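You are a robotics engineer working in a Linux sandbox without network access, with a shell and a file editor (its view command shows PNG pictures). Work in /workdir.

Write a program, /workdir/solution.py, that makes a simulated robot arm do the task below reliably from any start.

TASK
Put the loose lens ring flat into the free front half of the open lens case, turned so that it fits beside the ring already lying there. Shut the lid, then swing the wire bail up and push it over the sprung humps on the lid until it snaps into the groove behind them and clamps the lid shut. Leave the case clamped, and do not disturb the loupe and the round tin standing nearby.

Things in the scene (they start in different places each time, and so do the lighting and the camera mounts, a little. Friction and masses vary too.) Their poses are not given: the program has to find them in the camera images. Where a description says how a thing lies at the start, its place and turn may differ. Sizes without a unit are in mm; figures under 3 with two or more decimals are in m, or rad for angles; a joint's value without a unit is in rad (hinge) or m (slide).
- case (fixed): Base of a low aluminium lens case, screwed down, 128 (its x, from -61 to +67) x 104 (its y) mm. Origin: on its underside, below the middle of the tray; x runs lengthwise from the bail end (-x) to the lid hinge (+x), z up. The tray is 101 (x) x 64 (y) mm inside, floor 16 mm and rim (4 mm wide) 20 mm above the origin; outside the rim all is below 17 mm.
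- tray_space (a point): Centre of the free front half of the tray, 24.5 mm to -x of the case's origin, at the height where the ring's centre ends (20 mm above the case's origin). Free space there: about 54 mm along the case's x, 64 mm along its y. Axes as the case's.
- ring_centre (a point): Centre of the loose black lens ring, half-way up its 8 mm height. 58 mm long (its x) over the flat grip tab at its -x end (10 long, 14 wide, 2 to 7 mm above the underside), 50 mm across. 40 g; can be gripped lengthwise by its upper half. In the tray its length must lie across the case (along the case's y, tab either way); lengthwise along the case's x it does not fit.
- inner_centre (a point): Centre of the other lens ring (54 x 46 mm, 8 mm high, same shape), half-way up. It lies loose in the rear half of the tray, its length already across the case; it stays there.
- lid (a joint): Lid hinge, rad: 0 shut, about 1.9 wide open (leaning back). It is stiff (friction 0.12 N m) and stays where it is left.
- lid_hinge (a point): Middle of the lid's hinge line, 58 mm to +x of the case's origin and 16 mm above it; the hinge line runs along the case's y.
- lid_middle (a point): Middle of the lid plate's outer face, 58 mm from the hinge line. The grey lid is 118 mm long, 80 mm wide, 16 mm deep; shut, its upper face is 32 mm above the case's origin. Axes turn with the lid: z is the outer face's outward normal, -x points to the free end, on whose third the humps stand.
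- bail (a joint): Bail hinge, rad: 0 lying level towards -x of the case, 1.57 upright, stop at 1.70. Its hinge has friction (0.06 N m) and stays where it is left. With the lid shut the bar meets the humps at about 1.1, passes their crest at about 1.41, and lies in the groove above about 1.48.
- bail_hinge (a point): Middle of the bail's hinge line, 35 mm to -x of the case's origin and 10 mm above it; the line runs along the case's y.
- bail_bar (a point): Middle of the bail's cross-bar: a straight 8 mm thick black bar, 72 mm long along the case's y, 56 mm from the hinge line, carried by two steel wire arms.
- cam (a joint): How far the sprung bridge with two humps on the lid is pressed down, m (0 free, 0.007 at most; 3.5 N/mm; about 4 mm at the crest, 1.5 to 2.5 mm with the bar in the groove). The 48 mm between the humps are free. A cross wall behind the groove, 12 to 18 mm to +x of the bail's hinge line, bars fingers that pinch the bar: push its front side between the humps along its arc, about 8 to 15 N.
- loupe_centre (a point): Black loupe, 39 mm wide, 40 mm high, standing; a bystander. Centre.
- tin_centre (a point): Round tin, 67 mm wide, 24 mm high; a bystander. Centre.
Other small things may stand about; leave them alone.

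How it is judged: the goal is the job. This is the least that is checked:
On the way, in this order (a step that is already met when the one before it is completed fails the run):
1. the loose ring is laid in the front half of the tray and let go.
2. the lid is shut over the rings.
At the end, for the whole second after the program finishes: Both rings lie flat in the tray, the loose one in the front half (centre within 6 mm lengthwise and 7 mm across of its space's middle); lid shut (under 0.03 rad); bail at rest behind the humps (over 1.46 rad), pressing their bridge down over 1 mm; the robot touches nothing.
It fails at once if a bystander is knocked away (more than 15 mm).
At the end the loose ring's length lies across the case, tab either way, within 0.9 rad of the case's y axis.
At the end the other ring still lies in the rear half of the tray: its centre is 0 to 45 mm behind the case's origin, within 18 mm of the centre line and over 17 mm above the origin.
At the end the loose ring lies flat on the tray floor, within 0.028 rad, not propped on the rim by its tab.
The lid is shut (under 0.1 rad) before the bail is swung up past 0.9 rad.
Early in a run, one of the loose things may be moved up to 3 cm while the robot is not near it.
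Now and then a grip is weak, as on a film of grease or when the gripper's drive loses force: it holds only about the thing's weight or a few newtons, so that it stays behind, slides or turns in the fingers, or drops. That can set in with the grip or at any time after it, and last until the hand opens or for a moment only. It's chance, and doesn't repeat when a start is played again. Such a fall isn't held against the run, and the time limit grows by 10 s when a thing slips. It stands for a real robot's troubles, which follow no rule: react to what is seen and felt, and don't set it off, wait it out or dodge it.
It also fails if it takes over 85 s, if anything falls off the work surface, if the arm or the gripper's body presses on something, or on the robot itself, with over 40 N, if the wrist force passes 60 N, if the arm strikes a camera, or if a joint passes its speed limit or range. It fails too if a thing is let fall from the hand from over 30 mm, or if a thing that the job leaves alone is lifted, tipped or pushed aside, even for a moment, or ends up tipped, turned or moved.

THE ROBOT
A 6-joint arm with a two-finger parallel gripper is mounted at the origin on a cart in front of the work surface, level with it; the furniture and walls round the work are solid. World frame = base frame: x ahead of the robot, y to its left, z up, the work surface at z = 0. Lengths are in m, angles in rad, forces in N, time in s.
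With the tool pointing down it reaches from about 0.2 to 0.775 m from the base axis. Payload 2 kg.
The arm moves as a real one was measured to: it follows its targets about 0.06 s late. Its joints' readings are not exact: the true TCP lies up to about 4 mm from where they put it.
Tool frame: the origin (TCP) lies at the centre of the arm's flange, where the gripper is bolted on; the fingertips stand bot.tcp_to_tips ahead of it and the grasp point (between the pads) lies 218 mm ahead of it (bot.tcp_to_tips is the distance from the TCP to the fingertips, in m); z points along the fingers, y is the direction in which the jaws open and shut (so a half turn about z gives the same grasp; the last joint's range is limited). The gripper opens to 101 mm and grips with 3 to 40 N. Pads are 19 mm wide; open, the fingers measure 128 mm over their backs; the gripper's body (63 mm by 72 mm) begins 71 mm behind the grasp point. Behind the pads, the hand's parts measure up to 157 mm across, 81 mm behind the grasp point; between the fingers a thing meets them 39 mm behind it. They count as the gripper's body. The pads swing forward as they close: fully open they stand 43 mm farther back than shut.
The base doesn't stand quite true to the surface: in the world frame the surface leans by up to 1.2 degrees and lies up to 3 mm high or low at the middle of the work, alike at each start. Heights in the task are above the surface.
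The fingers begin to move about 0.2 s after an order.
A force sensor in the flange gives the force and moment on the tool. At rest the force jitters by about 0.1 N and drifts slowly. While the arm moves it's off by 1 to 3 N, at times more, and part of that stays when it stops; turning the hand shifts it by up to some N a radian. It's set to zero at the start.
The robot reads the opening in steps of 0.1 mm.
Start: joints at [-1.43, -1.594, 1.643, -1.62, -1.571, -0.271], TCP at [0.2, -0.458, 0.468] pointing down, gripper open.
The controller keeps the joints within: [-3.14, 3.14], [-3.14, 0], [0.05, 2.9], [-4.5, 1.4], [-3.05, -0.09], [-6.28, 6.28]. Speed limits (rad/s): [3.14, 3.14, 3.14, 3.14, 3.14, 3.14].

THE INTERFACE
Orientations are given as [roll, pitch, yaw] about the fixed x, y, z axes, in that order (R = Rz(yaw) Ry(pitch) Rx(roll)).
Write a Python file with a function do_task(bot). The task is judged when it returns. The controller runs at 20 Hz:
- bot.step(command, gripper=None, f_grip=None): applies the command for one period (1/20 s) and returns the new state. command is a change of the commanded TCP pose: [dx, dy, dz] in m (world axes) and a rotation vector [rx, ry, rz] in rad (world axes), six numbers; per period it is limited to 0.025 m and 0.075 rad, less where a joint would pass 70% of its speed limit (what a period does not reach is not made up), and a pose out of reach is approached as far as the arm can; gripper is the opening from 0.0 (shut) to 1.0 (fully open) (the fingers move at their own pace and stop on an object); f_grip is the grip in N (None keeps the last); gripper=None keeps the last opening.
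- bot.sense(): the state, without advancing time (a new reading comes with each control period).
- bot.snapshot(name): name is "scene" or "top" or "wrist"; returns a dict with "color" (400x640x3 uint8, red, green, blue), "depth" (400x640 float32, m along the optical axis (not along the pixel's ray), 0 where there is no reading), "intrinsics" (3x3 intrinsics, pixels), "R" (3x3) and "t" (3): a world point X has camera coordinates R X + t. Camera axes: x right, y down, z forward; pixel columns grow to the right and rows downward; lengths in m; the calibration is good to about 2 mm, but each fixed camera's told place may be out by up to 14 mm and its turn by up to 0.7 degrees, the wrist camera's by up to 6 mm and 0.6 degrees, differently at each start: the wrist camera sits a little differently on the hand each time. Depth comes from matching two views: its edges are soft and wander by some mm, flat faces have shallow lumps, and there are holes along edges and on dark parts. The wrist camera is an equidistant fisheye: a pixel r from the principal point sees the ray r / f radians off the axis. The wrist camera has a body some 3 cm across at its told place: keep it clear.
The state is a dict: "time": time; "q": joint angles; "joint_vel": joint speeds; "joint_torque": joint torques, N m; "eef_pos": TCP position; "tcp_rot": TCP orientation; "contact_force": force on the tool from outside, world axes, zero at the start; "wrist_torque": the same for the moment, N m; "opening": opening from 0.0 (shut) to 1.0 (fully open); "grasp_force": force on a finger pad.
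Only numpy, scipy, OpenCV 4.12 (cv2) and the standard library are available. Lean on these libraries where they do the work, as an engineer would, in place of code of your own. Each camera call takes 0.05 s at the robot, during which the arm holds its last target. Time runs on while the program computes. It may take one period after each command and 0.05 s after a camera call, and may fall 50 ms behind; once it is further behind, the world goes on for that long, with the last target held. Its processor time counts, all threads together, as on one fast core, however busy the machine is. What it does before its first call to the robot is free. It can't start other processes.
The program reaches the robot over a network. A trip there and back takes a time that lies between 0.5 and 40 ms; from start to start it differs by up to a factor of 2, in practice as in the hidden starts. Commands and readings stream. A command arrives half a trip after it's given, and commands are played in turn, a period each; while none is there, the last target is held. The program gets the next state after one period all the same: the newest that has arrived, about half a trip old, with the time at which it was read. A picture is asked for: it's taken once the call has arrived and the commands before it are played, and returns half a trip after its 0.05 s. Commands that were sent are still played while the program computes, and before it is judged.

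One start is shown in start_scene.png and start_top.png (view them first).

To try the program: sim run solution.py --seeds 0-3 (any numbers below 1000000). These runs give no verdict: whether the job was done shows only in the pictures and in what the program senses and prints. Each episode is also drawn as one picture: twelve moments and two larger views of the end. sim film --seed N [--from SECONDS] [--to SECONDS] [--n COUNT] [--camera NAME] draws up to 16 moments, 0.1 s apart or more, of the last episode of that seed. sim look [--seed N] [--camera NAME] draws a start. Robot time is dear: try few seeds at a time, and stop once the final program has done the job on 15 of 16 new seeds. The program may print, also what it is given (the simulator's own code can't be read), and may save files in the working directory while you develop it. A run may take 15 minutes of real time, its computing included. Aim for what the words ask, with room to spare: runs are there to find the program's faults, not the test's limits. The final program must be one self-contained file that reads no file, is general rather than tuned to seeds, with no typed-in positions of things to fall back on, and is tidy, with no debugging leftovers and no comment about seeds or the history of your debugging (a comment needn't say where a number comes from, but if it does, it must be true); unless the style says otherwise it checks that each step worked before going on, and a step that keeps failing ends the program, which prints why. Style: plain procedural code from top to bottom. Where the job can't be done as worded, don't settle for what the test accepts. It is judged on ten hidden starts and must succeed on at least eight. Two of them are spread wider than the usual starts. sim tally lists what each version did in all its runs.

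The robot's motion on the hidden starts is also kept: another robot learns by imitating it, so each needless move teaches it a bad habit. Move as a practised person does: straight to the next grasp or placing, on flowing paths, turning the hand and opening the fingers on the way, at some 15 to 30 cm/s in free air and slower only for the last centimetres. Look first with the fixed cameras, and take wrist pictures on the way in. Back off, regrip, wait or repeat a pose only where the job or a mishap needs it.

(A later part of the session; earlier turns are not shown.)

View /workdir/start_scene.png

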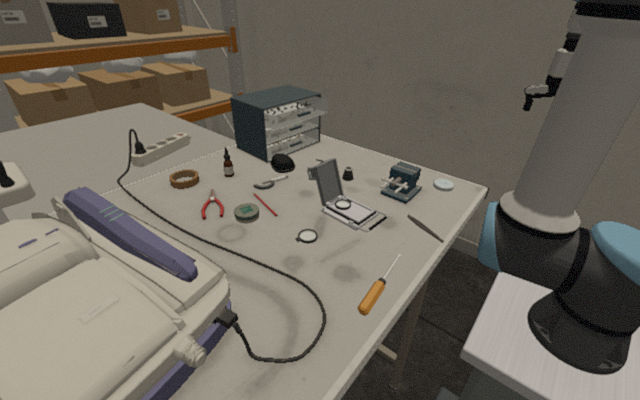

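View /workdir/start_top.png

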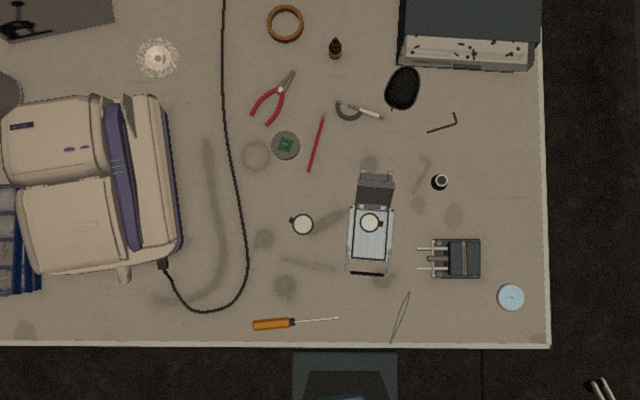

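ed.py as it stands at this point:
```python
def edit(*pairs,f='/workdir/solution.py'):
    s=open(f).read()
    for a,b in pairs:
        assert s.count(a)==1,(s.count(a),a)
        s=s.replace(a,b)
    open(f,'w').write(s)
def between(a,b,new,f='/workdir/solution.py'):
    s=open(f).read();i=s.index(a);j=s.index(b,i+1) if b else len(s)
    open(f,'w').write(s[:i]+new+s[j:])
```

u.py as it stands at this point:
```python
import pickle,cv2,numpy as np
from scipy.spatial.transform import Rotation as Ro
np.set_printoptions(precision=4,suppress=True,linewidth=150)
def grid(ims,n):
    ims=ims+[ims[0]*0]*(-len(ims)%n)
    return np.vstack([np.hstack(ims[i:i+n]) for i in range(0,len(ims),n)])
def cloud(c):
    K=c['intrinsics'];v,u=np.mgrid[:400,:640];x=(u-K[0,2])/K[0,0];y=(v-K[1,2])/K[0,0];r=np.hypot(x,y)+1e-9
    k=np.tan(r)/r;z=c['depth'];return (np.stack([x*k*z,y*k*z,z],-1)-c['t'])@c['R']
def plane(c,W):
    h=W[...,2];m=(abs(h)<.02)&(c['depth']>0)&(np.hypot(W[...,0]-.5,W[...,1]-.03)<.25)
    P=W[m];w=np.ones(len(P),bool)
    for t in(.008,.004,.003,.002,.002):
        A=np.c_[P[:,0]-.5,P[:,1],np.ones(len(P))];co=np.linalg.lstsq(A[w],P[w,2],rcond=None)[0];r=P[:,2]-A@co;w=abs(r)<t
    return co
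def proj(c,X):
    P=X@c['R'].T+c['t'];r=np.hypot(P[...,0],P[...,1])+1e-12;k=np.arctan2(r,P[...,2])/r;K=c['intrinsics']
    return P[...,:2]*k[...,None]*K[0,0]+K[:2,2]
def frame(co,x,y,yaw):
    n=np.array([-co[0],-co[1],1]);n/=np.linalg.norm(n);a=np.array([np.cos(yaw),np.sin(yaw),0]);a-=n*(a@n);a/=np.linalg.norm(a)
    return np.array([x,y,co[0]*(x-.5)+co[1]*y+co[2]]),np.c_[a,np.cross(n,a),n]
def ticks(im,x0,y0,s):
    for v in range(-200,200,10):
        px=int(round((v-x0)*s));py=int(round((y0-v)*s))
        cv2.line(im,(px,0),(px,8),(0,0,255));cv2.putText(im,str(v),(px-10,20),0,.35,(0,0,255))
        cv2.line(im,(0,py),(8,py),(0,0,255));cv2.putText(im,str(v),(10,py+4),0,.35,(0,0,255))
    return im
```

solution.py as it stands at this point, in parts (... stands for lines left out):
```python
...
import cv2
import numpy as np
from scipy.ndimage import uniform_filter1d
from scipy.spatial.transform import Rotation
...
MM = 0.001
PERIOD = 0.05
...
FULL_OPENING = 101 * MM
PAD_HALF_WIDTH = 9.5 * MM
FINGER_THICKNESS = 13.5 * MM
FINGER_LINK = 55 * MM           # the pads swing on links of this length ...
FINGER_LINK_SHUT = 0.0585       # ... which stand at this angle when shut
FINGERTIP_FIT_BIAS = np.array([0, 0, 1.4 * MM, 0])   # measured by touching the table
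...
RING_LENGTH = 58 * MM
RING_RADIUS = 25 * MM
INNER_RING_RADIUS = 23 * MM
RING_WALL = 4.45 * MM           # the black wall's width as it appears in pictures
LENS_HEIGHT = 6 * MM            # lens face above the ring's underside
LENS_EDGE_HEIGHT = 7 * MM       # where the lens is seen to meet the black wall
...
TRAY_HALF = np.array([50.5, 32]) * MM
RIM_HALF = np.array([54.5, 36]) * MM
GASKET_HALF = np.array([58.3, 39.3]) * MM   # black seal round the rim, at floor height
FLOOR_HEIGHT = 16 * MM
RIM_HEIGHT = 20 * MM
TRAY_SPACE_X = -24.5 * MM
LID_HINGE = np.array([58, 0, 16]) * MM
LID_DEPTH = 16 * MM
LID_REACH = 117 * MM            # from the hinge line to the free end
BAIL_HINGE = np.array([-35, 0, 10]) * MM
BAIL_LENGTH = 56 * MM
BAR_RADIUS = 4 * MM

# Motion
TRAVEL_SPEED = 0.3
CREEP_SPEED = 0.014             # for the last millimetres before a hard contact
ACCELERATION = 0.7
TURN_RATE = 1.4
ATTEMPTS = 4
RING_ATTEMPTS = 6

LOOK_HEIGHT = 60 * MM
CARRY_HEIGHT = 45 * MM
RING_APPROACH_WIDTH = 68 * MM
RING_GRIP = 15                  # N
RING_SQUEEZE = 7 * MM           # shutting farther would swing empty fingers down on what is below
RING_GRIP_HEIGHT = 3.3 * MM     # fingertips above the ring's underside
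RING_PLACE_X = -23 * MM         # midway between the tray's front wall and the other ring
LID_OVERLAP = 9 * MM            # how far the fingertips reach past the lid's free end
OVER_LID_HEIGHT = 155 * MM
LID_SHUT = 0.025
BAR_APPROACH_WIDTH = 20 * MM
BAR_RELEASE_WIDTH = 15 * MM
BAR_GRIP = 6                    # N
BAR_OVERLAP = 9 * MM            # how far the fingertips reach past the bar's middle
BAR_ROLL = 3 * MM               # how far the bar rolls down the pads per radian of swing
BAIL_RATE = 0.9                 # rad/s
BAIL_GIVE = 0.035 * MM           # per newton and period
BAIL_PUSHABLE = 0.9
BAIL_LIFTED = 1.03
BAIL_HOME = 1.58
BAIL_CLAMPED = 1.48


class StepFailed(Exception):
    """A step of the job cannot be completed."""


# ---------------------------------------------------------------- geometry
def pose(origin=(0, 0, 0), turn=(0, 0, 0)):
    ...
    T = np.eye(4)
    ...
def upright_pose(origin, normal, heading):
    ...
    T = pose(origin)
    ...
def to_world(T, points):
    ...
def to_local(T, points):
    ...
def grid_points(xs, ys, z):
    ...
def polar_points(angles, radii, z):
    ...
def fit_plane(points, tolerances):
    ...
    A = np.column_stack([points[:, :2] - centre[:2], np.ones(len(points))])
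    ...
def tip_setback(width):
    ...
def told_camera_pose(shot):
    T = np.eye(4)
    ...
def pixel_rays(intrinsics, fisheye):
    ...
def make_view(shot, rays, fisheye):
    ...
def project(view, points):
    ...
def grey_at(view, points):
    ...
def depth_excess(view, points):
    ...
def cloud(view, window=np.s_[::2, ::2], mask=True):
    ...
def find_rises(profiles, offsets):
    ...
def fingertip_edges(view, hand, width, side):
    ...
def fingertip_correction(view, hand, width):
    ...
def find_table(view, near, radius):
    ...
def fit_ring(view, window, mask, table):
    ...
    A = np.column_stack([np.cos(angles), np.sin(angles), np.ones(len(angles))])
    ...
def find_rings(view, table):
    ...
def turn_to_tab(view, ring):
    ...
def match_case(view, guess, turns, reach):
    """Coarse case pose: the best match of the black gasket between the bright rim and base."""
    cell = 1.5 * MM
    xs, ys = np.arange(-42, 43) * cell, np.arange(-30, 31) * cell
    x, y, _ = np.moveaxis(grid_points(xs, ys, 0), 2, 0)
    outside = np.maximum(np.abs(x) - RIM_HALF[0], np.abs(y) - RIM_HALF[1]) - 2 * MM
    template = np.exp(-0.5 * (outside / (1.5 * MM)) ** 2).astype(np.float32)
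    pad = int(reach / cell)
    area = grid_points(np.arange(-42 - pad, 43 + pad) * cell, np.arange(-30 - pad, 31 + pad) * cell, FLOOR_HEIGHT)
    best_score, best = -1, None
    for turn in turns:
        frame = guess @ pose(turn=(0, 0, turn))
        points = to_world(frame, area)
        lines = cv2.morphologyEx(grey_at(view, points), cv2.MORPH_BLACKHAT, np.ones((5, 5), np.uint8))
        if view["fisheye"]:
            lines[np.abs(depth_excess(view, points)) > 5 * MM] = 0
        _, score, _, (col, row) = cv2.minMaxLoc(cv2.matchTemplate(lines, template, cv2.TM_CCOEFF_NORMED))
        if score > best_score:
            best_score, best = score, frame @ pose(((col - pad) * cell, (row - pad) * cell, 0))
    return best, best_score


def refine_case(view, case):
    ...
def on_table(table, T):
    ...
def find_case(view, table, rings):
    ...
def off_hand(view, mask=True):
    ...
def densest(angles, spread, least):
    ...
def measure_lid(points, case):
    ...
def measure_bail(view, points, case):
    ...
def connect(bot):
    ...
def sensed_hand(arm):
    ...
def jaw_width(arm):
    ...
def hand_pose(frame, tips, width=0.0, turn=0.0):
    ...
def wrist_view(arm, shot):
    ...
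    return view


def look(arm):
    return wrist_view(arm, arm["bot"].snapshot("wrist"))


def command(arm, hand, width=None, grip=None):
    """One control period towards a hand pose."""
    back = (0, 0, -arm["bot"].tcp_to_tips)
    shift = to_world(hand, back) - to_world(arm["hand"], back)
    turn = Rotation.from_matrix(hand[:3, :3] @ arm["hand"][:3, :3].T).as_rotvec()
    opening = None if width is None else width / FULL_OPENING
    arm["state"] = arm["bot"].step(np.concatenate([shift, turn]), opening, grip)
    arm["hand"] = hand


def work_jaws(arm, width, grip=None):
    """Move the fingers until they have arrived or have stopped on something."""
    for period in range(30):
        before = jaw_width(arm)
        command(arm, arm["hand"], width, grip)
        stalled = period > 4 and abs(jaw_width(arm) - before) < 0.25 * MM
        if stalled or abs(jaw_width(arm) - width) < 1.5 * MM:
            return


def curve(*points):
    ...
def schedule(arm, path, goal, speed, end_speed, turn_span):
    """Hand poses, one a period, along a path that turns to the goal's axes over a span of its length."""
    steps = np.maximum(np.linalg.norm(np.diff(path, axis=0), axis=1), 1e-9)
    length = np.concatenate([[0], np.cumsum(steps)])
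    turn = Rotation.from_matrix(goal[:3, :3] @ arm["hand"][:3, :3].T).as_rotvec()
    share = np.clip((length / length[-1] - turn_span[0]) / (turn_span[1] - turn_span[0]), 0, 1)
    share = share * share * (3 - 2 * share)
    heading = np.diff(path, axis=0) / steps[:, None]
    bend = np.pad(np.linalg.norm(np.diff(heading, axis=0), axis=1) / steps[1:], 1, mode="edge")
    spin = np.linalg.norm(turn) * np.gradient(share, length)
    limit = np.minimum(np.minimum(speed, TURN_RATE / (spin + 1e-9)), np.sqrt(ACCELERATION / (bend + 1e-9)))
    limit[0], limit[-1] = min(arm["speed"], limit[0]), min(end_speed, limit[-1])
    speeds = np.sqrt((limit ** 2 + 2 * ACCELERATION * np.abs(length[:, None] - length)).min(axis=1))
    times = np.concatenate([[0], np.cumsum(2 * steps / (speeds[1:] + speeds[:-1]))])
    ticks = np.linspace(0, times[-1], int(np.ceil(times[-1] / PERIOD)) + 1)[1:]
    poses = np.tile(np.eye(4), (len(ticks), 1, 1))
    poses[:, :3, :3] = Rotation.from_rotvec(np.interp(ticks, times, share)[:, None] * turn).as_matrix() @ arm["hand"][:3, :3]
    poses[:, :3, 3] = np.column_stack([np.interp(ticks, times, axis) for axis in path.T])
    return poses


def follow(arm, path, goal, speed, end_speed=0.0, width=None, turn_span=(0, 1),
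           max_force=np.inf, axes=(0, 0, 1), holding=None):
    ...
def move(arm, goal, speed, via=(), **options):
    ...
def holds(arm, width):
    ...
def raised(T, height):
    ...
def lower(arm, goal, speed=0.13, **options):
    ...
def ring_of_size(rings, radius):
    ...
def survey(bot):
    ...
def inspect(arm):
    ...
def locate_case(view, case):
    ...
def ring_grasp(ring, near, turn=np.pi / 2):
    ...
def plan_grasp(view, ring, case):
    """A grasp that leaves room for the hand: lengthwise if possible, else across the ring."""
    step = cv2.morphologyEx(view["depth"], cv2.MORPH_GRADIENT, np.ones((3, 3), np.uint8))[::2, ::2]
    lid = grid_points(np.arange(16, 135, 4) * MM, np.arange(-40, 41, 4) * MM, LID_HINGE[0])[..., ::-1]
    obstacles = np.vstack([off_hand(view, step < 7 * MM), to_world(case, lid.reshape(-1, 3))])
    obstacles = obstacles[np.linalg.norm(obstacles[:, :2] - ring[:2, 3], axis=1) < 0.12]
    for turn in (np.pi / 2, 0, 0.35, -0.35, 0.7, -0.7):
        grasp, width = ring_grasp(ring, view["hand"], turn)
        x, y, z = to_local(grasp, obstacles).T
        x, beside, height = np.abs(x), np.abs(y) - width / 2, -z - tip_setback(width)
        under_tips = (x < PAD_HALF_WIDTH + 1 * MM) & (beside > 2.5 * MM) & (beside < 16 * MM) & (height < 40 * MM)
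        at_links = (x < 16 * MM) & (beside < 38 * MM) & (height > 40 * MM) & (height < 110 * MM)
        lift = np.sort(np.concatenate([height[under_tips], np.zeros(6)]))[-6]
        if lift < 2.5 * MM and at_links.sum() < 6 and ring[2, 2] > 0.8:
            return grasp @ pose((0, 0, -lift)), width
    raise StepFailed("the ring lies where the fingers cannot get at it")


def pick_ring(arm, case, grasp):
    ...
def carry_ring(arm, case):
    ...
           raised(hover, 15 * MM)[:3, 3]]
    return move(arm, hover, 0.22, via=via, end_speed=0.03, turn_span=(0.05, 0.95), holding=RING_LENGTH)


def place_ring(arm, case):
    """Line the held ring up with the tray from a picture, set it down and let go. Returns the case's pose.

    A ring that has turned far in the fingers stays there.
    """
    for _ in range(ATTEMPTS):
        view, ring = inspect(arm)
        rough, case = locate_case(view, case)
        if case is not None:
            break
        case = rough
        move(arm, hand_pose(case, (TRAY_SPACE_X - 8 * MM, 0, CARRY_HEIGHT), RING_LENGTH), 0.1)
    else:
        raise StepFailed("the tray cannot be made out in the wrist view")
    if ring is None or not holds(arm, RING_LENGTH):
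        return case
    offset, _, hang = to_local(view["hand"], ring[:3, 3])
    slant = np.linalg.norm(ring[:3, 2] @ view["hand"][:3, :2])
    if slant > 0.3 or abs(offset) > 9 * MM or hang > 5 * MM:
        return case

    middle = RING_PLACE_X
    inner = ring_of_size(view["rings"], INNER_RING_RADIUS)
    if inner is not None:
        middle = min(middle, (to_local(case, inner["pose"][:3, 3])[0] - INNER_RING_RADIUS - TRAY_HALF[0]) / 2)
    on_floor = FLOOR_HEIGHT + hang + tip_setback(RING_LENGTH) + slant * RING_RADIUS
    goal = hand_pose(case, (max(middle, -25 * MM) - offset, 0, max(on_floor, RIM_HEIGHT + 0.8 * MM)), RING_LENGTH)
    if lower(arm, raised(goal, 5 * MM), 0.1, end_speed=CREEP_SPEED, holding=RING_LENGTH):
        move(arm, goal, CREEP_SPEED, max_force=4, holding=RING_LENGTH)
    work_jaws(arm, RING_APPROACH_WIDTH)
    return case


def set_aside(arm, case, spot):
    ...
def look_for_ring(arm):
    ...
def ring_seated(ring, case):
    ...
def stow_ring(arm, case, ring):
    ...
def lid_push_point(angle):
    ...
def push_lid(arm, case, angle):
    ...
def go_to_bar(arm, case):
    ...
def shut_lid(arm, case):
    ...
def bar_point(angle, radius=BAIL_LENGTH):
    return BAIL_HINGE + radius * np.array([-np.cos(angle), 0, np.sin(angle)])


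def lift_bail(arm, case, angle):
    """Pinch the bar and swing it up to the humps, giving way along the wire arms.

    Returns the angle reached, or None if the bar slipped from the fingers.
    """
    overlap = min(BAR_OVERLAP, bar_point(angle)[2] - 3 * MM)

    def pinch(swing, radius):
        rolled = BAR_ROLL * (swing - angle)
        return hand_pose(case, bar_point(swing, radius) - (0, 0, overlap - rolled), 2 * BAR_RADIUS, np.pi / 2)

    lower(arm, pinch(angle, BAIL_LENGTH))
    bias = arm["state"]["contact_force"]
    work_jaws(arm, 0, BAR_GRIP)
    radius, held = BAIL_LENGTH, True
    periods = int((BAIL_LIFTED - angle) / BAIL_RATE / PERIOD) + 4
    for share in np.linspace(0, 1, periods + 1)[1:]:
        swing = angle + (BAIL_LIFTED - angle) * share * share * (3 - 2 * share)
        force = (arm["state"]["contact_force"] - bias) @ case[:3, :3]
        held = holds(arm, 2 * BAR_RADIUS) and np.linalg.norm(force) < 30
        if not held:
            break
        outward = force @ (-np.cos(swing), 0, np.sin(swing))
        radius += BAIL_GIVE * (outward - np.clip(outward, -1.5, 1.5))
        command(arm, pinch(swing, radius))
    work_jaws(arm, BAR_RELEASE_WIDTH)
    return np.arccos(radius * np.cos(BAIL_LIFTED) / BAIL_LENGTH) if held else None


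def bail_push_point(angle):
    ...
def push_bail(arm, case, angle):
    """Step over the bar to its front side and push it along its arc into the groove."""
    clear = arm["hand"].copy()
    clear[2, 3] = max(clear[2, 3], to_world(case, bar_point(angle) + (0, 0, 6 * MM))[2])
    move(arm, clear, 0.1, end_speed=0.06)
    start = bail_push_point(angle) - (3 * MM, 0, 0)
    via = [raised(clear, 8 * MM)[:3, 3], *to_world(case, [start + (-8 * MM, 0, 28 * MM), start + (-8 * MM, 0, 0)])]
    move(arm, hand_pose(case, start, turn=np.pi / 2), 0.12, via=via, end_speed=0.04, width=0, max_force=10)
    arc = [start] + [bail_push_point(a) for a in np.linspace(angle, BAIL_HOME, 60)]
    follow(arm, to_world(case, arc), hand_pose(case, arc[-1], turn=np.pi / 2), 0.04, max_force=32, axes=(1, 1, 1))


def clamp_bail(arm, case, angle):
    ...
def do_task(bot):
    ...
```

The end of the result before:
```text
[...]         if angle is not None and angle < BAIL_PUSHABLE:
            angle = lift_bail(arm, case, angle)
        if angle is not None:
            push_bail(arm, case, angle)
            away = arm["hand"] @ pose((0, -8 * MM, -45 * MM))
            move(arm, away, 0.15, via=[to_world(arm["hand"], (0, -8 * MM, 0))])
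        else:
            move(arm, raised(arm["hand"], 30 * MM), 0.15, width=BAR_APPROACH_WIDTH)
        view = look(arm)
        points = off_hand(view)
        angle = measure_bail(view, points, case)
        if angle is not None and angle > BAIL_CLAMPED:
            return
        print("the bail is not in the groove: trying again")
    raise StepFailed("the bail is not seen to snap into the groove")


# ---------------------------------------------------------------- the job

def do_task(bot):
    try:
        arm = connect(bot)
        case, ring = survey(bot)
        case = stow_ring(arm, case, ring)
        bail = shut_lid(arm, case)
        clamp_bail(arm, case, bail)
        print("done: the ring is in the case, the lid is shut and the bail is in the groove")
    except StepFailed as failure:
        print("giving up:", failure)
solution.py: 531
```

```bash
cd /workdir; python3 - <<'E'
from ed import *
between("def command(","def work_jaws",'''def command(arm, hand, width=None, grip=None):
    """One control period towards a hand pose, within what the controller takes in a period."""
    to_flange = pose((0, 0, -arm["bot"].tcp_to_tips))
    flange, goal = arm["hand"] @ to_flange, hand @ to_flange
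    shift = goal[:3, 3] - flange[:3, 3]
    turn = Rotation.from_matrix(goal[:3, :3] @ flange[:3, :3].T).as_rotvec()
    step = np.concatenate([shift, turn]) / max(np.linalg.norm(shift) / MAX_SHIFT, np.linalg.norm(turn) / MAX_TURN, 1)
    arm["state"] = arm["bot"].step(step, None if width is None else width / FULL_OPENING, grip)
    flange[:3, :3] = Rotation.from_rotvec(step[3:]).as_matrix() @ flange[:3, :3]
    flange[:3, 3] += step[:3]
    arm["hand"] = flange @ np.linalg.inv(to_flange)


''')
edit(("TRAVEL_SPEED = 0.3\n","MAX_SHIFT = 0.0245              # per period\nMAX_TURN = 0.074\nTRAVEL_SPEED = 0.3\n"),
('''    lower(arm, pinch(angle, BAIL_LENGTH))
''','''    if not lower(arm, pinch(angle, BAIL_LENGTH)):
        return None
'''),("or None if the bar slipped from the fingers.","or None if the bar was missed or slipped from the fingers."),
('''    move(arm, hand_pose(case, start, turn=np.pi / 2), 0.12, via=via, end_speed=0.04, width=0, max_force=10)
    arc = [start] + [bail_push_point(a) for a in np.linspace(angle, BAIL_HOME, 60)]
    follow(arm, to_world(case, arc), hand_pose(case, arc[-1], turn=np.pi / 2), 0.04, max_force=32, axes=(1, 1, 1))
''','''    arc = [start] + [bail_push_point(a) for a in np.linspace(angle, BAIL_HOME, 60)]
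    if move(arm, hand_pose(case, start, turn=np.pi / 2), 0.12, via=via, end_speed=0.04, width=0, max_force=10):
        follow(arm, to_world(case, arc), hand_pose(case, arc[-1], turn=np.pi / 2), 0.04, max_force=32, axes=(1, 1, 1))
'''),
('''    poses[:, :3, :3] = Rotation.from_rotvec(np.interp(ticks, times, share)[:, None] * turn).as_matrix() @ arm["hand"][:3, :3]
''','''    turned = Rotation.from_rotvec(np.interp(ticks, times, share)[:, None] * turn).as_matrix()
    poses[:, :3, :3] = turned @ arm["hand"][:3, :3]
'''),
("BAIL_GIVE = 0.035 * MM           #","BAIL_GIVE = 0.035 * MM          #"),
("BAIL_PUSHABLE = 0.9\nBAIL_LIFTED = 1.03\nBAIL_HOME = 1.58\nBAIL_CLAMPED = 1.48\n","BAIL_PUSHABLE = 0.9             # from here on a level push raises the bail\nBAIL_LIFTED = 1.03              # just short of the humps\nBAIL_HOME = 1.58                # middle of the groove\nBAIL_CLAMPED = 1.48\n"),
('''    lid = grid_points(np.arange(16''','''    # The open lid is often out of the picture, so a wall over its hinge stands in for it.
    lid = grid_points(np.arange(16'''),
("    step = cv2.morphologyEx(view","    jump = cv2.morphologyEx(view"),("step < 7 * MM","jump < 7 * MM"),
("A ring that has turned far in the fingers stays there.","A ring that has turned or slid far in the fingers is kept in them."),
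('"""Coarse case pose: the best match of the black gasket between the bright rim and base."""','"""Rough case pose and its score: the best match of the black gasket between the bright rim and base."""'))
E
cat solution.py > probe.py; cat >> probe.py <<'E'
def do_task(bot):
    arm=connect(bot)
    move(arm,hand_pose(np.eye(4),(.72,0,.2)),.3)
    for x,z in((.79,.15),(.83,.125)):
        move(arm,hand_pose(np.eye(4),(x,0,z)),.18)
        for i in range(6):command(arm,arm['hand'])
        print(arm['hand'][:3,3],sensed_hand(arm)[:3,3],arm['state']['q'])
E
sim run probe.py --seeds 0; sed -n '/^def refine_case/,/^def inspect/p' solution.py
```

```text
seed 0: ran (6.07 s)
  peaks (forces smoothed over 0.04 s; joint_speed as a share of its limit): {'wrist_N': 0.85, 'joint_speed': 0.23}
  printed:
    [0.79 0.   0.15] [ 7.90004796e-01 -4.97113654e-06  1.49956567e-01] [-0.170448 -0.830616  0.813624 -1.55376  -1.5708   -0.170436]
    [0.83  0.    0.125] [ 8.30006786e-01 -2.78343213e-06  1.24960174e-01] [-0.162156 -0.689424  0.625296 -1.506636 -1.5708   -0.162156]
seed 0 drawn, picture: /workdir/pics/film_40_0.png
1 run
def refine_case(view, case):
    """Fit the case to the middle of the gasket's visible stretches; None if too little shows."""
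    sides = []
    for sign in (-1, 1):
        sides += [((x, 0), (0, sign)) for x in np.linspace(-50, 50, 34) * MM]
        sides += [((0, y), (sign, 0)) for y in np.linspace(-32, 32, 24) * MM]
    along, normal = (np.array(column) for column in zip(*sides))
    rear = normal[:, 0] > 0     # there the lid covers the gasket's outer edge, so the inner one is used
    offsets = np.arange(-5, 5.1, 0.25) * MM
    for _ in range(2):
        eye = to_local(case, view["camera"][:3, 3])
        rim = along + normal * RIM_HALF
        hidden = ((rim - eye[:2]) * normal).sum(axis=1) * (RIM_HEIGHT - FLOOR_HEIGHT) / (eye[2] - RIM_HEIGHT)
        band = (np.abs(normal) @ (GASKET_HALF - RIM_HALF)) - np.maximum(hidden, 0)
        middle = along + normal * (GASKET_HALF - band[:, None] / 2)
        flat = middle[:, None] + offsets[:, None] * normal[:, None]
        points = to_world(case, np.dstack([flat, np.full(flat.shape[:2], FLOOR_HEIGHT)]))
        profiles = grey_at(view, points)
        outer, rise = find_rises(profiles, offsets)
        inner, fall = find_rises(-np.minimum.accumulate(profiles, axis=1), offsets)

        rim_top = to_world(case, np.column_stack([rim - 2 * MM * normal, np.full(len(rim), RIM_HEIGHT)]))
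        in_sight = np.abs(depth_excess(view, rim_top[None])[0]) < 4 * MM
        least = 0.012 * profiles.max(axis=1)
        keep = in_sight & (fall > least) & (rear | ((rise > least) & (outer > inner) & (outer - inner < 5.5 * MM)))
        A = np.column_stack([normal, middle[:, 0] * normal[:, 1] - middle[:, 1] * normal[:, 0]])
        error = np.where(rear, inner + band / 2, (inner + outer) / 2)
        for tolerance in (3 * MM, 2 * MM, 1 * MM, 0.6 * MM):
            fit = np.linalg.lstsq(A[keep], error[keep], rcond=None)[0]
            keep &= np.abs(A @ fit - error) < tolerance
            if np.abs(normal[keep]).sum(axis=0).min() < 8:
                return None
        case = case @ pose((fit[0], fit[1], 0), (0, 0, fit[2]))
    return case


def on_table(table, T):
    """The pose T laid flat on the table."""
    x, y, _ = to_local(table, T[:3, 3])
    return upright_pose(to_world(table, (x, y, 0)), table[:3, 2], T[:3, 0])


def find_case(view, table, rings):
    """Rough case pose from the top view, or None: it holds a ring, and its lid stands up behind that."""
    points = to_local(table, cloud(view))
    best_score, best = 0.25, None
    for ring in rings:
        centre = to_local(table, ring["pose"][:3, 3])
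        lid = points[(np.linalg.norm(points[:, :2] - centre[:2], axis=1) < 0.09) & (points[:, 2] > 0.09)]
        if centre[2] < FLOOR_HEIGHT / 2 or len(lid) < 10:
            continue
        heading = table[:3, :2] @ (lid[:, :2].mean(axis=0) - centre[:2])
        guess = on_table(table, upright_pose(ring["pose"][:3, 3], table[:3, 2], heading))
        case, score = match_case(view, guess @ pose((TRAY_SPACE_X, 0, 0)), np.arange(-0.3, 0.31, 0.02), 15 * MM)
        if score > best_score:
            best_score, best = score, case
    return best


def off_hand(view, mask=True):
    """The wrist view's points, without those on the fingers."""
    points = cloud(view, mask=mask)
    x, y, z = to_local(view["hand"], points).T
    return points[(z > 3 * MM) | (np.abs(x) > 25 * MM) | (np.abs(y) > 90 * MM)]


def densest(angles, spread, least):
    """The angles that lie in the highest crowded cluster."""
    angles = np.sort(angles)
    crowd = np.arange(len(angles)) - np.searchsorted(angles, angles - spread)
    top = angles[crowd >= max(least, crowd.max(initial=0) / 6)]
    return angles[(angles > top[-1] - 2 * spread) & (angles <= top[-1])] if len(top) else top


def measure_lid(points, case):
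    """Lid angle from the strip between the humps at its free end; None if that isn't seen."""
    x, y, z = (to_local(case, points) - LID_HINGE).T
    reach = np.hypot(x, z)
    strip = (np.abs(y) < 18 * MM) & (reach > 102 * MM) & (reach < 120 * MM) & (z > 11 * MM) & (x < 80 * MM)
    angles = densest(np.arctan2(z, -x)[strip] - np.arcsin(LID_DEPTH / reach[strip]), 0.06, 12)
    if len(angles) == 0:
        return None
    return np.percentile(angles, 95 if angles[0] > 1 else 50)


def measure_bail(view, points, case):
    """Bail angle from the middle of its bar; None if that isn't seen."""
    local = to_local(case, points)
    sight = local - to_local(case, view["camera"][:3, 3])
    sight[:, 1] = 0
    x, y, z = (local + 0.7 * BAR_RADIUS * sight / np.linalg.norm(sight, axis=1)[:, None] - BAIL_HINGE).T
    bar = (np.abs(y) < 20 * MM) & (np.abs(np.hypot(x, z) - BAIL_LENGTH) < 5 * MM) & (local[:, 2] > 7 * MM)
    angles = np.arctan2(z, -x)[bar]
    angles = angles[(angles > -0.2) & (angles < 1.72)]
    if len(angles) < 12:
        return None
    crowd = (np.abs(angles[:, None] - angles) < 0.06).sum(axis=1)
    return np.median(angles[np.abs(angles - angles[crowd.argmax()]) < 0.1])


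# ---------------------------------------------------------------- the arm

def connect(bot):
    """The record of what has been commanded and sensed, which all motions share."""
    state = bot.sense()
    shot = bot.snapshot("wrist")
    arm = {"bot": bot, "state": state, "speed": 0.0, "corrections": [],
           "rays": pixel_rays(shot["intrinsics"], fisheye=True)}
    arm["hand"] = sensed_hand(arm)
    arm["mount"] = np.linalg.inv(arm["hand"]) @ told_camera_pose(shot)
    wrist_view(arm, shot)
    return arm


def sensed_hand(arm):
    flange = pose(arm["state"]["eef_pos"], Rotation.from_euler("xyz", arm["state"]["tcp_rot"]).as_rotvec())
    return flange @ pose((0, 0, arm["bot"].tcp_to_tips))


def jaw_width(arm):
    return arm["state"]["opening"] * FULL_OPENING


def hand_pose(frame, tips, width=0.0, turn=0.0):
    """Hand pointing down a frame's z, turned about it, with its fingertips at a point of that frame."""
    return frame @ pose(tips, (0, 0, turn)) @ pose((0, 0, -tip_setback(width)), (np.pi, 0, 0))


def wrist_view(arm, shot):
    """The view of a wrist picture, its camera pose corrected by what has been seen of the fingertips."""
    view = make_view(shot, arm["rays"], fisheye=True)
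    view["hand"] = view["camera"] @ np.linalg.inv(arm["mount"])
    corrections = arm["corrections"]
    if len(corrections) < 2 and jaw_width(arm) > RING_APPROACH_WIDTH - 1 * MM:
        new = fingertip_correction(view, view["hand"], jaw_width(arm))
        if new is not None and all(np.linalg.norm((new - old)[:3]) < 2.5 * MM for old in corrections):
            corrections.append(new)
    if corrections:
        shift, roll = corrections[-1][:3], corrections[-1][3]
        sight = arm["mount"][:3, 3] / np.linalg.norm(arm["mount"][:3, 3])
        view["camera"] = view["hand"] @ pose(shift, roll * sight) @ arm["mount"]
    return view


def look(arm):
    return wrist_view(arm, arm["bot"].snapshot("wrist"))


def command(arm, hand, width=None, grip=None):
    """One control period towards a hand pose, within what the controller takes in a period."""
    to_flange = pose((0, 0, -arm["bot"].tcp_to_tips))
    flange, goal = arm["hand"] @ to_flange, hand @ to_flange
    shift = goal[:3, 3] - flange[:3, 3]
    turn = Rotation.from_matrix(goal[:3, :3] @ flange[:3, :3].T).as_rotvec()
    step = np.concatenate([shift, turn]) / max(np.linalg.norm(shift) / MAX_SHIFT, np.linalg.norm(turn) / MAX_TURN, 1)
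    arm["state"] = arm["bot"].step(step, None if width is None else width / FULL_OPENING, grip)
    flange[:3, :3] = Rotation.from_rotvec(step[3:]).as_matrix() @ flange[:3, :3]
    flange[:3, 3] += step[:3]
    arm["hand"] = flange @ np.linalg.inv(to_flange)


def work_jaws(arm, width, grip=None):
    """Move the fingers until they have arrived or have stopped on something."""
    for period in range(30):
        before = jaw_width(arm)
        command(arm, arm["hand"], width, grip)
        stalled = period > 4 and abs(jaw_width(arm) - before) < 0.25 * MM
        if stalled or abs(jaw_width(arm) - width) < 1.5 * MM:
            return


def curve(*points):
    """The Bezier curve over these control points."""
    t = (1 - np.cos(np.linspace(0, np.pi, 120)))[:, None] / 2
    points = np.array(points)[:, None]
    while len(points) > 1:
        points = points[:-1] * (1 - t) + points[1:] * t
    return points[0]


def schedule(arm, path, goal, speed, end_speed, turn_span):
    """Hand poses, one a period, along a path that turns to the goal's axes over a span of its length."""
    steps = np.maximum(np.linalg.norm(np.diff(path, axis=0), axis=1), 1e-9)
    length = np.concatenate([[0], np.cumsum(steps)])
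    turn = Rotation.from_matrix(goal[:3, :3] @ arm["hand"][:3, :3].T).as_rotvec()
    share = np.clip((length / length[-1] - turn_span[0]) / (turn_span[1] - turn_span[0]), 0, 1)
    share = share * share * (3 - 2 * share)
    heading = np.diff(path, axis=0) / steps[:, None]
    bend = np.pad(np.linalg.norm(np.diff(heading, axis=0), axis=1) / steps[1:], 1, mode="edge")
    spin = np.linalg.norm(turn) * np.gradient(share, length)
    limit = np.minimum(np.minimum(speed, TURN_RATE / (spin + 1e-9)), np.sqrt(ACCELERATION / (bend + 1e-9)))
    limit[0], limit[-1] = min(arm["speed"], limit[0]), min(end_speed, limit[-1])
    speeds = np.sqrt((limit ** 2 + 2 * ACCELERATION * np.abs(length[:, None] - length)).min(axis=1))
    times = np.concatenate([[0], np.cumsum(2 * steps / (speeds[1:] + speeds[:-1]))])
    ticks = np.linspace(0, times[-1], int(np.ceil(times[-1] / PERIOD)) + 1)[1:]
    poses = np.tile(np.eye(4), (len(ticks), 1, 1))
    turned = Rotation.from_rotvec(np.interp(ticks, times, share)[:, None] * turn).as_matrix()
    poses[:, :3, :3] = turned @ arm["hand"][:3, :3]
    poses[:, :3, 3] = np.column_stack([np.interp(ticks, times, axis) for axis in path.T])
    return poses


def follow(arm, path, goal, speed, end_speed=0.0, width=None, turn_span=(0, 1),
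           max_force=np.inf, axes=(0, 0, 1), holding=None):
    """Run along a path. Returns False if it was cut short.

    That happens when the force along the given world axes changes by more than max_force,
    or when the fingers no longer hold a thing of the width given as `holding`.
    """
    bias = arm["state"]["contact_force"]
    poses = schedule(arm, path, goal, speed, end_speed, turn_span)
    arm["speed"] = 0.0
    for hand in poses:
        command(arm, hand, width)
        if np.linalg.norm((arm["state"]["contact_force"] - bias) * axes) > max_force:
            command(arm, sensed_hand(arm))
            return False
        if holding and not holds(arm, holding):
            return False
    arm["speed"] = end_speed
    return True


def move(arm, goal, speed, via=(), **options):
    """Move to a hand pose, on a curve drawn towards the via points."""
    return follow(arm, curve(arm["hand"][:3, 3], *via, goal[:3, 3]), goal, speed, **options)


def holds(arm, width):
    return abs(jaw_width(arm) - width) < 3 * MM


def raised(T, height):
    return pose((0, 0, height)) @ T


def lower(arm, goal, speed=0.13, **options):
    """Come down on a pose, lined up with it for the last stretch; False if something is in the way."""
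    drop = max(arm["hand"][2, 3] - goal[2, 3], 0)
    via = [to_world(goal, (0, 0, -share * drop)) for share in (0.7, 0.4)]
    return move(arm, goal, speed, via=via, turn_span=(0, 0.7), max_force=7, **options)


# ---------------------------------------------------------------- the ring

def ring_of_size(rings, radius):
    """The ring of this outer radius among those seen, or None."""
    fitting = [ring for ring in rings if abs(ring["radius"] - radius) < 1 * MM]
    return min(fitting, key=lambda ring: abs(ring["radius"] - radius), default=None)


def survey(bot):
    """Rough poses of the case and the loose ring from the top camera."""
    for _ in range(ATTEMPTS):
        shot = bot.snapshot("top")
        view = make_view(shot, pixel_rays(shot["intrinsics"], fisheye=False), fisheye=False)
        table = find_table(view, view["camera"][:3, 3], 0.35)
        rings = find_rings(view, table)
        case, ring = find_case(view, table, rings), ring_of_size(rings, RING_RADIUS)
        if case is not None and ring is not None:
            return case, on_table(table, turn_to_tab(view, ring))
    raise StepFailed("the top camera does not show both the open case and the loose ring")


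def inspect(arm):
```

```bash
cd /workdir; sim run solution.py --seeds 100-107 | grep -v printed; sim run solution.py --seeds 108-115 | grep -v printed
```

```text
seed 100: ran (18.55 s)
  peaks (forces smoothed over 0.04 s; joint_speed as a share of its limit): {'wrist_N': 7.8, 'joint_speed': 0.47}
    done: the ring is in the case, the lid is shut and the bail is in the groove
seed 101: ran (18.41 s)
  peaks (forces smoothed over 0.04 s; joint_speed as a share of its limit): {'wrist_N': 8.76, 'joint_speed': 0.45}
    done: the ring is in the case, the lid is shut and the bail is in the groove
seed 102: ran (18.44 s)
  peaks (forces smoothed over 0.04 s; joint_speed as a share of its limit): {'wrist_N': 8.41, 'joint_speed': 0.45}
    done: the ring is in the case, the lid is shut and the bail is in the groove
seed 103: ran (18.36 s)
  peaks (forces smoothed over 0.04 s; joint_speed as a share of its limit): {'wrist_N': 7.32, 'joint_speed': 0.49}
    done: the ring is in the case, the lid is shut and the bail is in the groove
seed 104: ran (18.34 s)
  peaks (forces smoothed over 0.04 s; joint_speed as a share of its limit): {'wrist_N': 8.08, 'joint_speed': 0.44}
    done: the ring is in the case, the lid is shut and the bail is in the groove
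seed 105: ran (18.75 s)
  peaks (forces smoothed over 0.04 s; joint_speed as a share of its limit): {'wrist_N': 7.56, 'joint_speed': 0.44}
    done: the ring is in the case, the lid is shut and the bail is in the groove
seed 106: ran (18.09 s)
  peaks (forces smoothed over 0.04 s; joint_speed as a share of its limit): {'wrist_N': 6.94, 'joint_speed': 0.44}
    done: the ring is in the case, the lid is shut and the bail is in the groove
seed 107: ran (17.87 s)
  peaks (forces smoothed over 0.04 s; joint_speed as a share of its limit): {'wrist_N': 7.16, 'joint_speed': 0.55}
    done: the ring is in the case, the lid is shut and the bail is in the groove
seed 100 drawn, picture: /workdir/pics/film_48_100.png
seed 101 drawn, picture: /workdir/pics/film_48_101.png
seed 102 drawn, picture: /workdir/pics/film_48_102.png
seed 103 drawn, picture: /workdir/pics/film_48_103.png
seed 104 drawn, picture: /workdir/pics/film_48_104.png
seed 105 drawn, picture: /workdir/pics/film_48_105.png
seed 106 drawn, picture: /workdir/pics/film_48_106.png
seed 107 drawn, picture: /workdir/pics/film_48_107.png
8 run
seed 108: ran (17.82 s)
  peaks (forces smoothed over 0.04 s; joint_speed as a share of its limit): {'wrist_N': 8.03, 'joint_speed': 0.45}
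    done: the ring is in the case, the lid is shut and the bail is in the groove
seed 109: ran (18.51 s)
  peaks (forces smoothed over 0.04 s; joint_speed as a share of its limit): {'wrist_N': 7.99, 'joint_speed': 0.44}
    done: the ring is in the case, the lid is shut and the bail is in the groove
seed 110: ran (17.8 s)
  peaks (forces smoothed over 0.04 s; joint_speed as a share of its limit): {'wrist_N': 7.88, 'joint_speed': 0.45}
    done: the ring is in the case, the lid is shut and the bail is in the groove
seed 111: ran (17.92 s)
  peaks (forces smoothed over 0.04 s; joint_speed as a share of its limit): {'wrist_N': 7.41, 'joint_speed': 0.45}
    done: the ring is in the case, the lid is shut and the bail is in the groove
seed 112: ran (18.47 s)
  peaks (forces smoothed over 0.04 s; joint_speed as a share of its limit): {'wrist_N': 8.3, 'joint_speed': 0.53}
    done: the ring is in the case, the lid is shut and the bail is in the groove
seed 113: ran (18.82 s)
  peaks (forces smoothed over 0.04 s; joint_speed as a share of its limit): {'wrist_N': 8.21, 'joint_speed': 0.45}
    done: the ring is in the case, the lid is shut and the bail is in the groove
seed 114: ran (18.15 s)
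  peaks (forces smoothed over 0.04 s; joint_speed as a share of its limit): {'wrist_N': 7.07, 'joint_speed': 0.45}
    done: the ring is in the case, the lid is shut and the bail is in the groove
seed 115: ran (18.31 s)
  peaks (forces smoothed over 0.04 s; joint_speed as a share of its limit): {'wrist_N': 7.73, 'joint_speed': 0.45}
    done: the ring is in the case, the lid is shut and the bail is in the groove
seed 108 drawn, picture: /workdir/pics/film_56_108.png
seed 109 drawn, picture: /workdir/pics/film_56_109.png
seed 110 drawn, picture: /workdir/pics/film_56_110.png
seed 111 drawn, picture: /workdir/pics/film_56_111.png
seed 112 drawn, picture: /workdir/pics/film_56_112.png
seed 113 drawn, picture: /workdir/pics/film_56_113.png
seed 114 drawn, picture: /workdir/pics/film_56_114.png
seed 115 drawn, picture: /workdir/pics/film_56_115.png
8 run
```

```bash
cd /workdir; python3 - <<'E'
from u import *
import glob
F=[glob.glob(f'pics/film_*_{s}.png')[0] for s in range(100,116)]
I=[cv2.imread(f) for f in F]
cv2.imwrite('a.png',grid([cv2.resize(i[800:990,220:440],None,fx=1.8,fy=1.8,interpolation=cv2.INTER_CUBIC) for i in I],4))
E
sim film --seed 107 --from 5 --to 8 --n 12 --camera wrist; sim tally; grep -nE "DBG|seed|open\(" solution.py; awk 'length>120' solution.py
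```

View /workdir/a.png

```text
picture: /workdir/pics/part_0_107.png
version 1, probe.py: 6 runs, on seeds 0-5; peak wrist force 0 N, highest fall 0 mm, largest shift of a thing to be left alone 0 mm
version 2, probe.py: 1 runs, on seeds 0; peak wrist force 2 N, highest fall 0 mm, largest shift of a thing to be left alone 0 mm
version 3, probe.py: 1 runs, on seeds 0; peak wrist force 33 N, highest fall 0 mm, largest shift of a thing to be left alone 0 mm
version 4, dev.py: 1 runs, on seeds 0; peak wrist force 21 N, highest fall 0 mm, largest shift of a thing to be left alone 0 mm
version 5, probe.py: 4 runs, on seeds 1-4; peak wrist force 26 N, highest fall 0 mm, largest shift of a thing to be left alone 0 mm
version 6, dev.py: 6 runs, on seeds 1-6; peak wrist force 17 N, highest fall 0 mm, largest shift of a thing to be left alone 0 mm
version 7, dev.py: 8 runs, on seeds 1,7-13; peak wrist force 21 N, highest fall 8 mm, largest shift of a thing to be left alone 0 mm
version 8, dev.py: 6 runs, on seeds 14-19; peak wrist force 16 N, highest fall 32 mm, largest shift of a thing to be left alone 1 mm
version 9, dev.py: 6 runs, on seeds 19-24; peak wrist force 14 N, highest fall 17 mm, largest shift of a thing to be left alone 0 mm
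version 10, probe.py: 1 runs, on seeds 0; peak wrist force 1 N, highest fall 0 mm, largest shift of a thing to be left alone 0 mm
version 11, solution.py as it stands: 16 runs, on seeds 100-115; peak wrist force 9 N, highest fall 0 mm, largest shift of a thing to be left alone 0 mm
```

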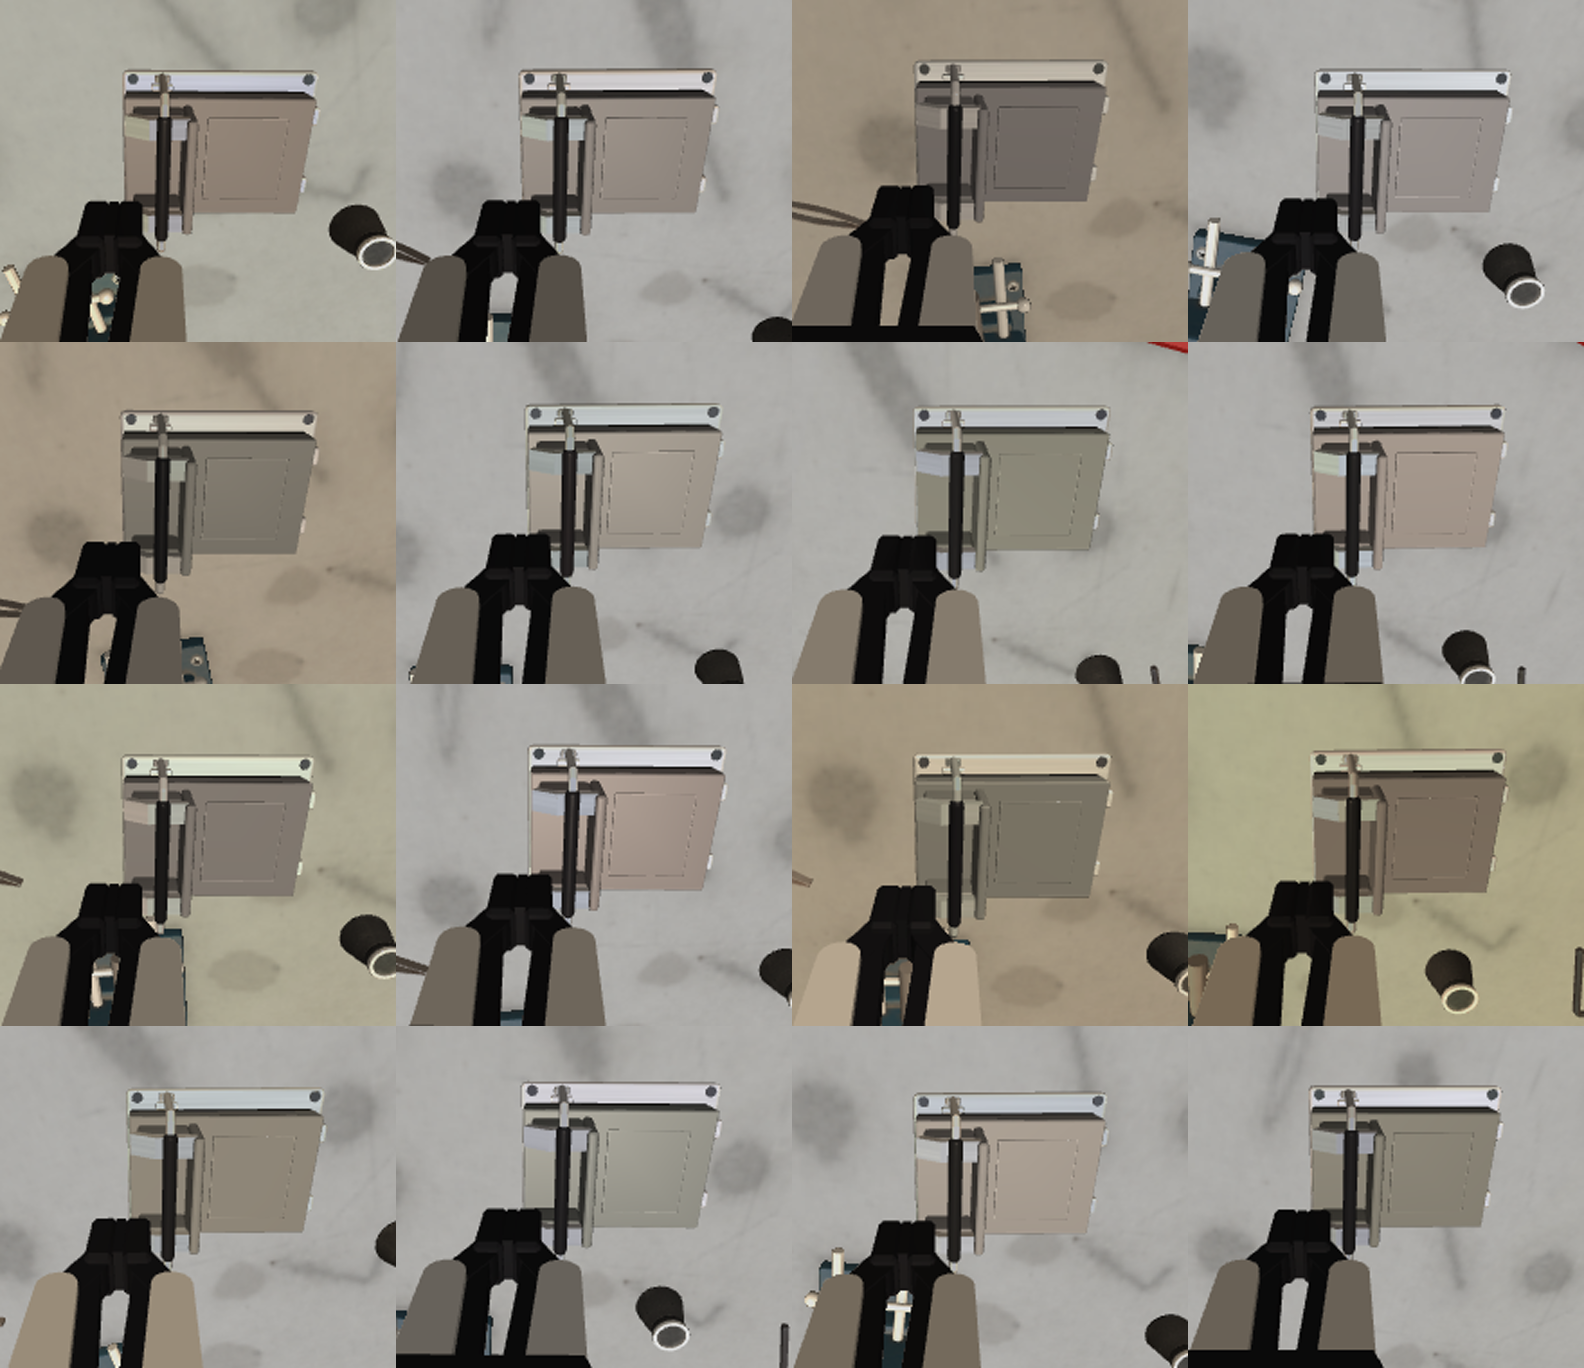

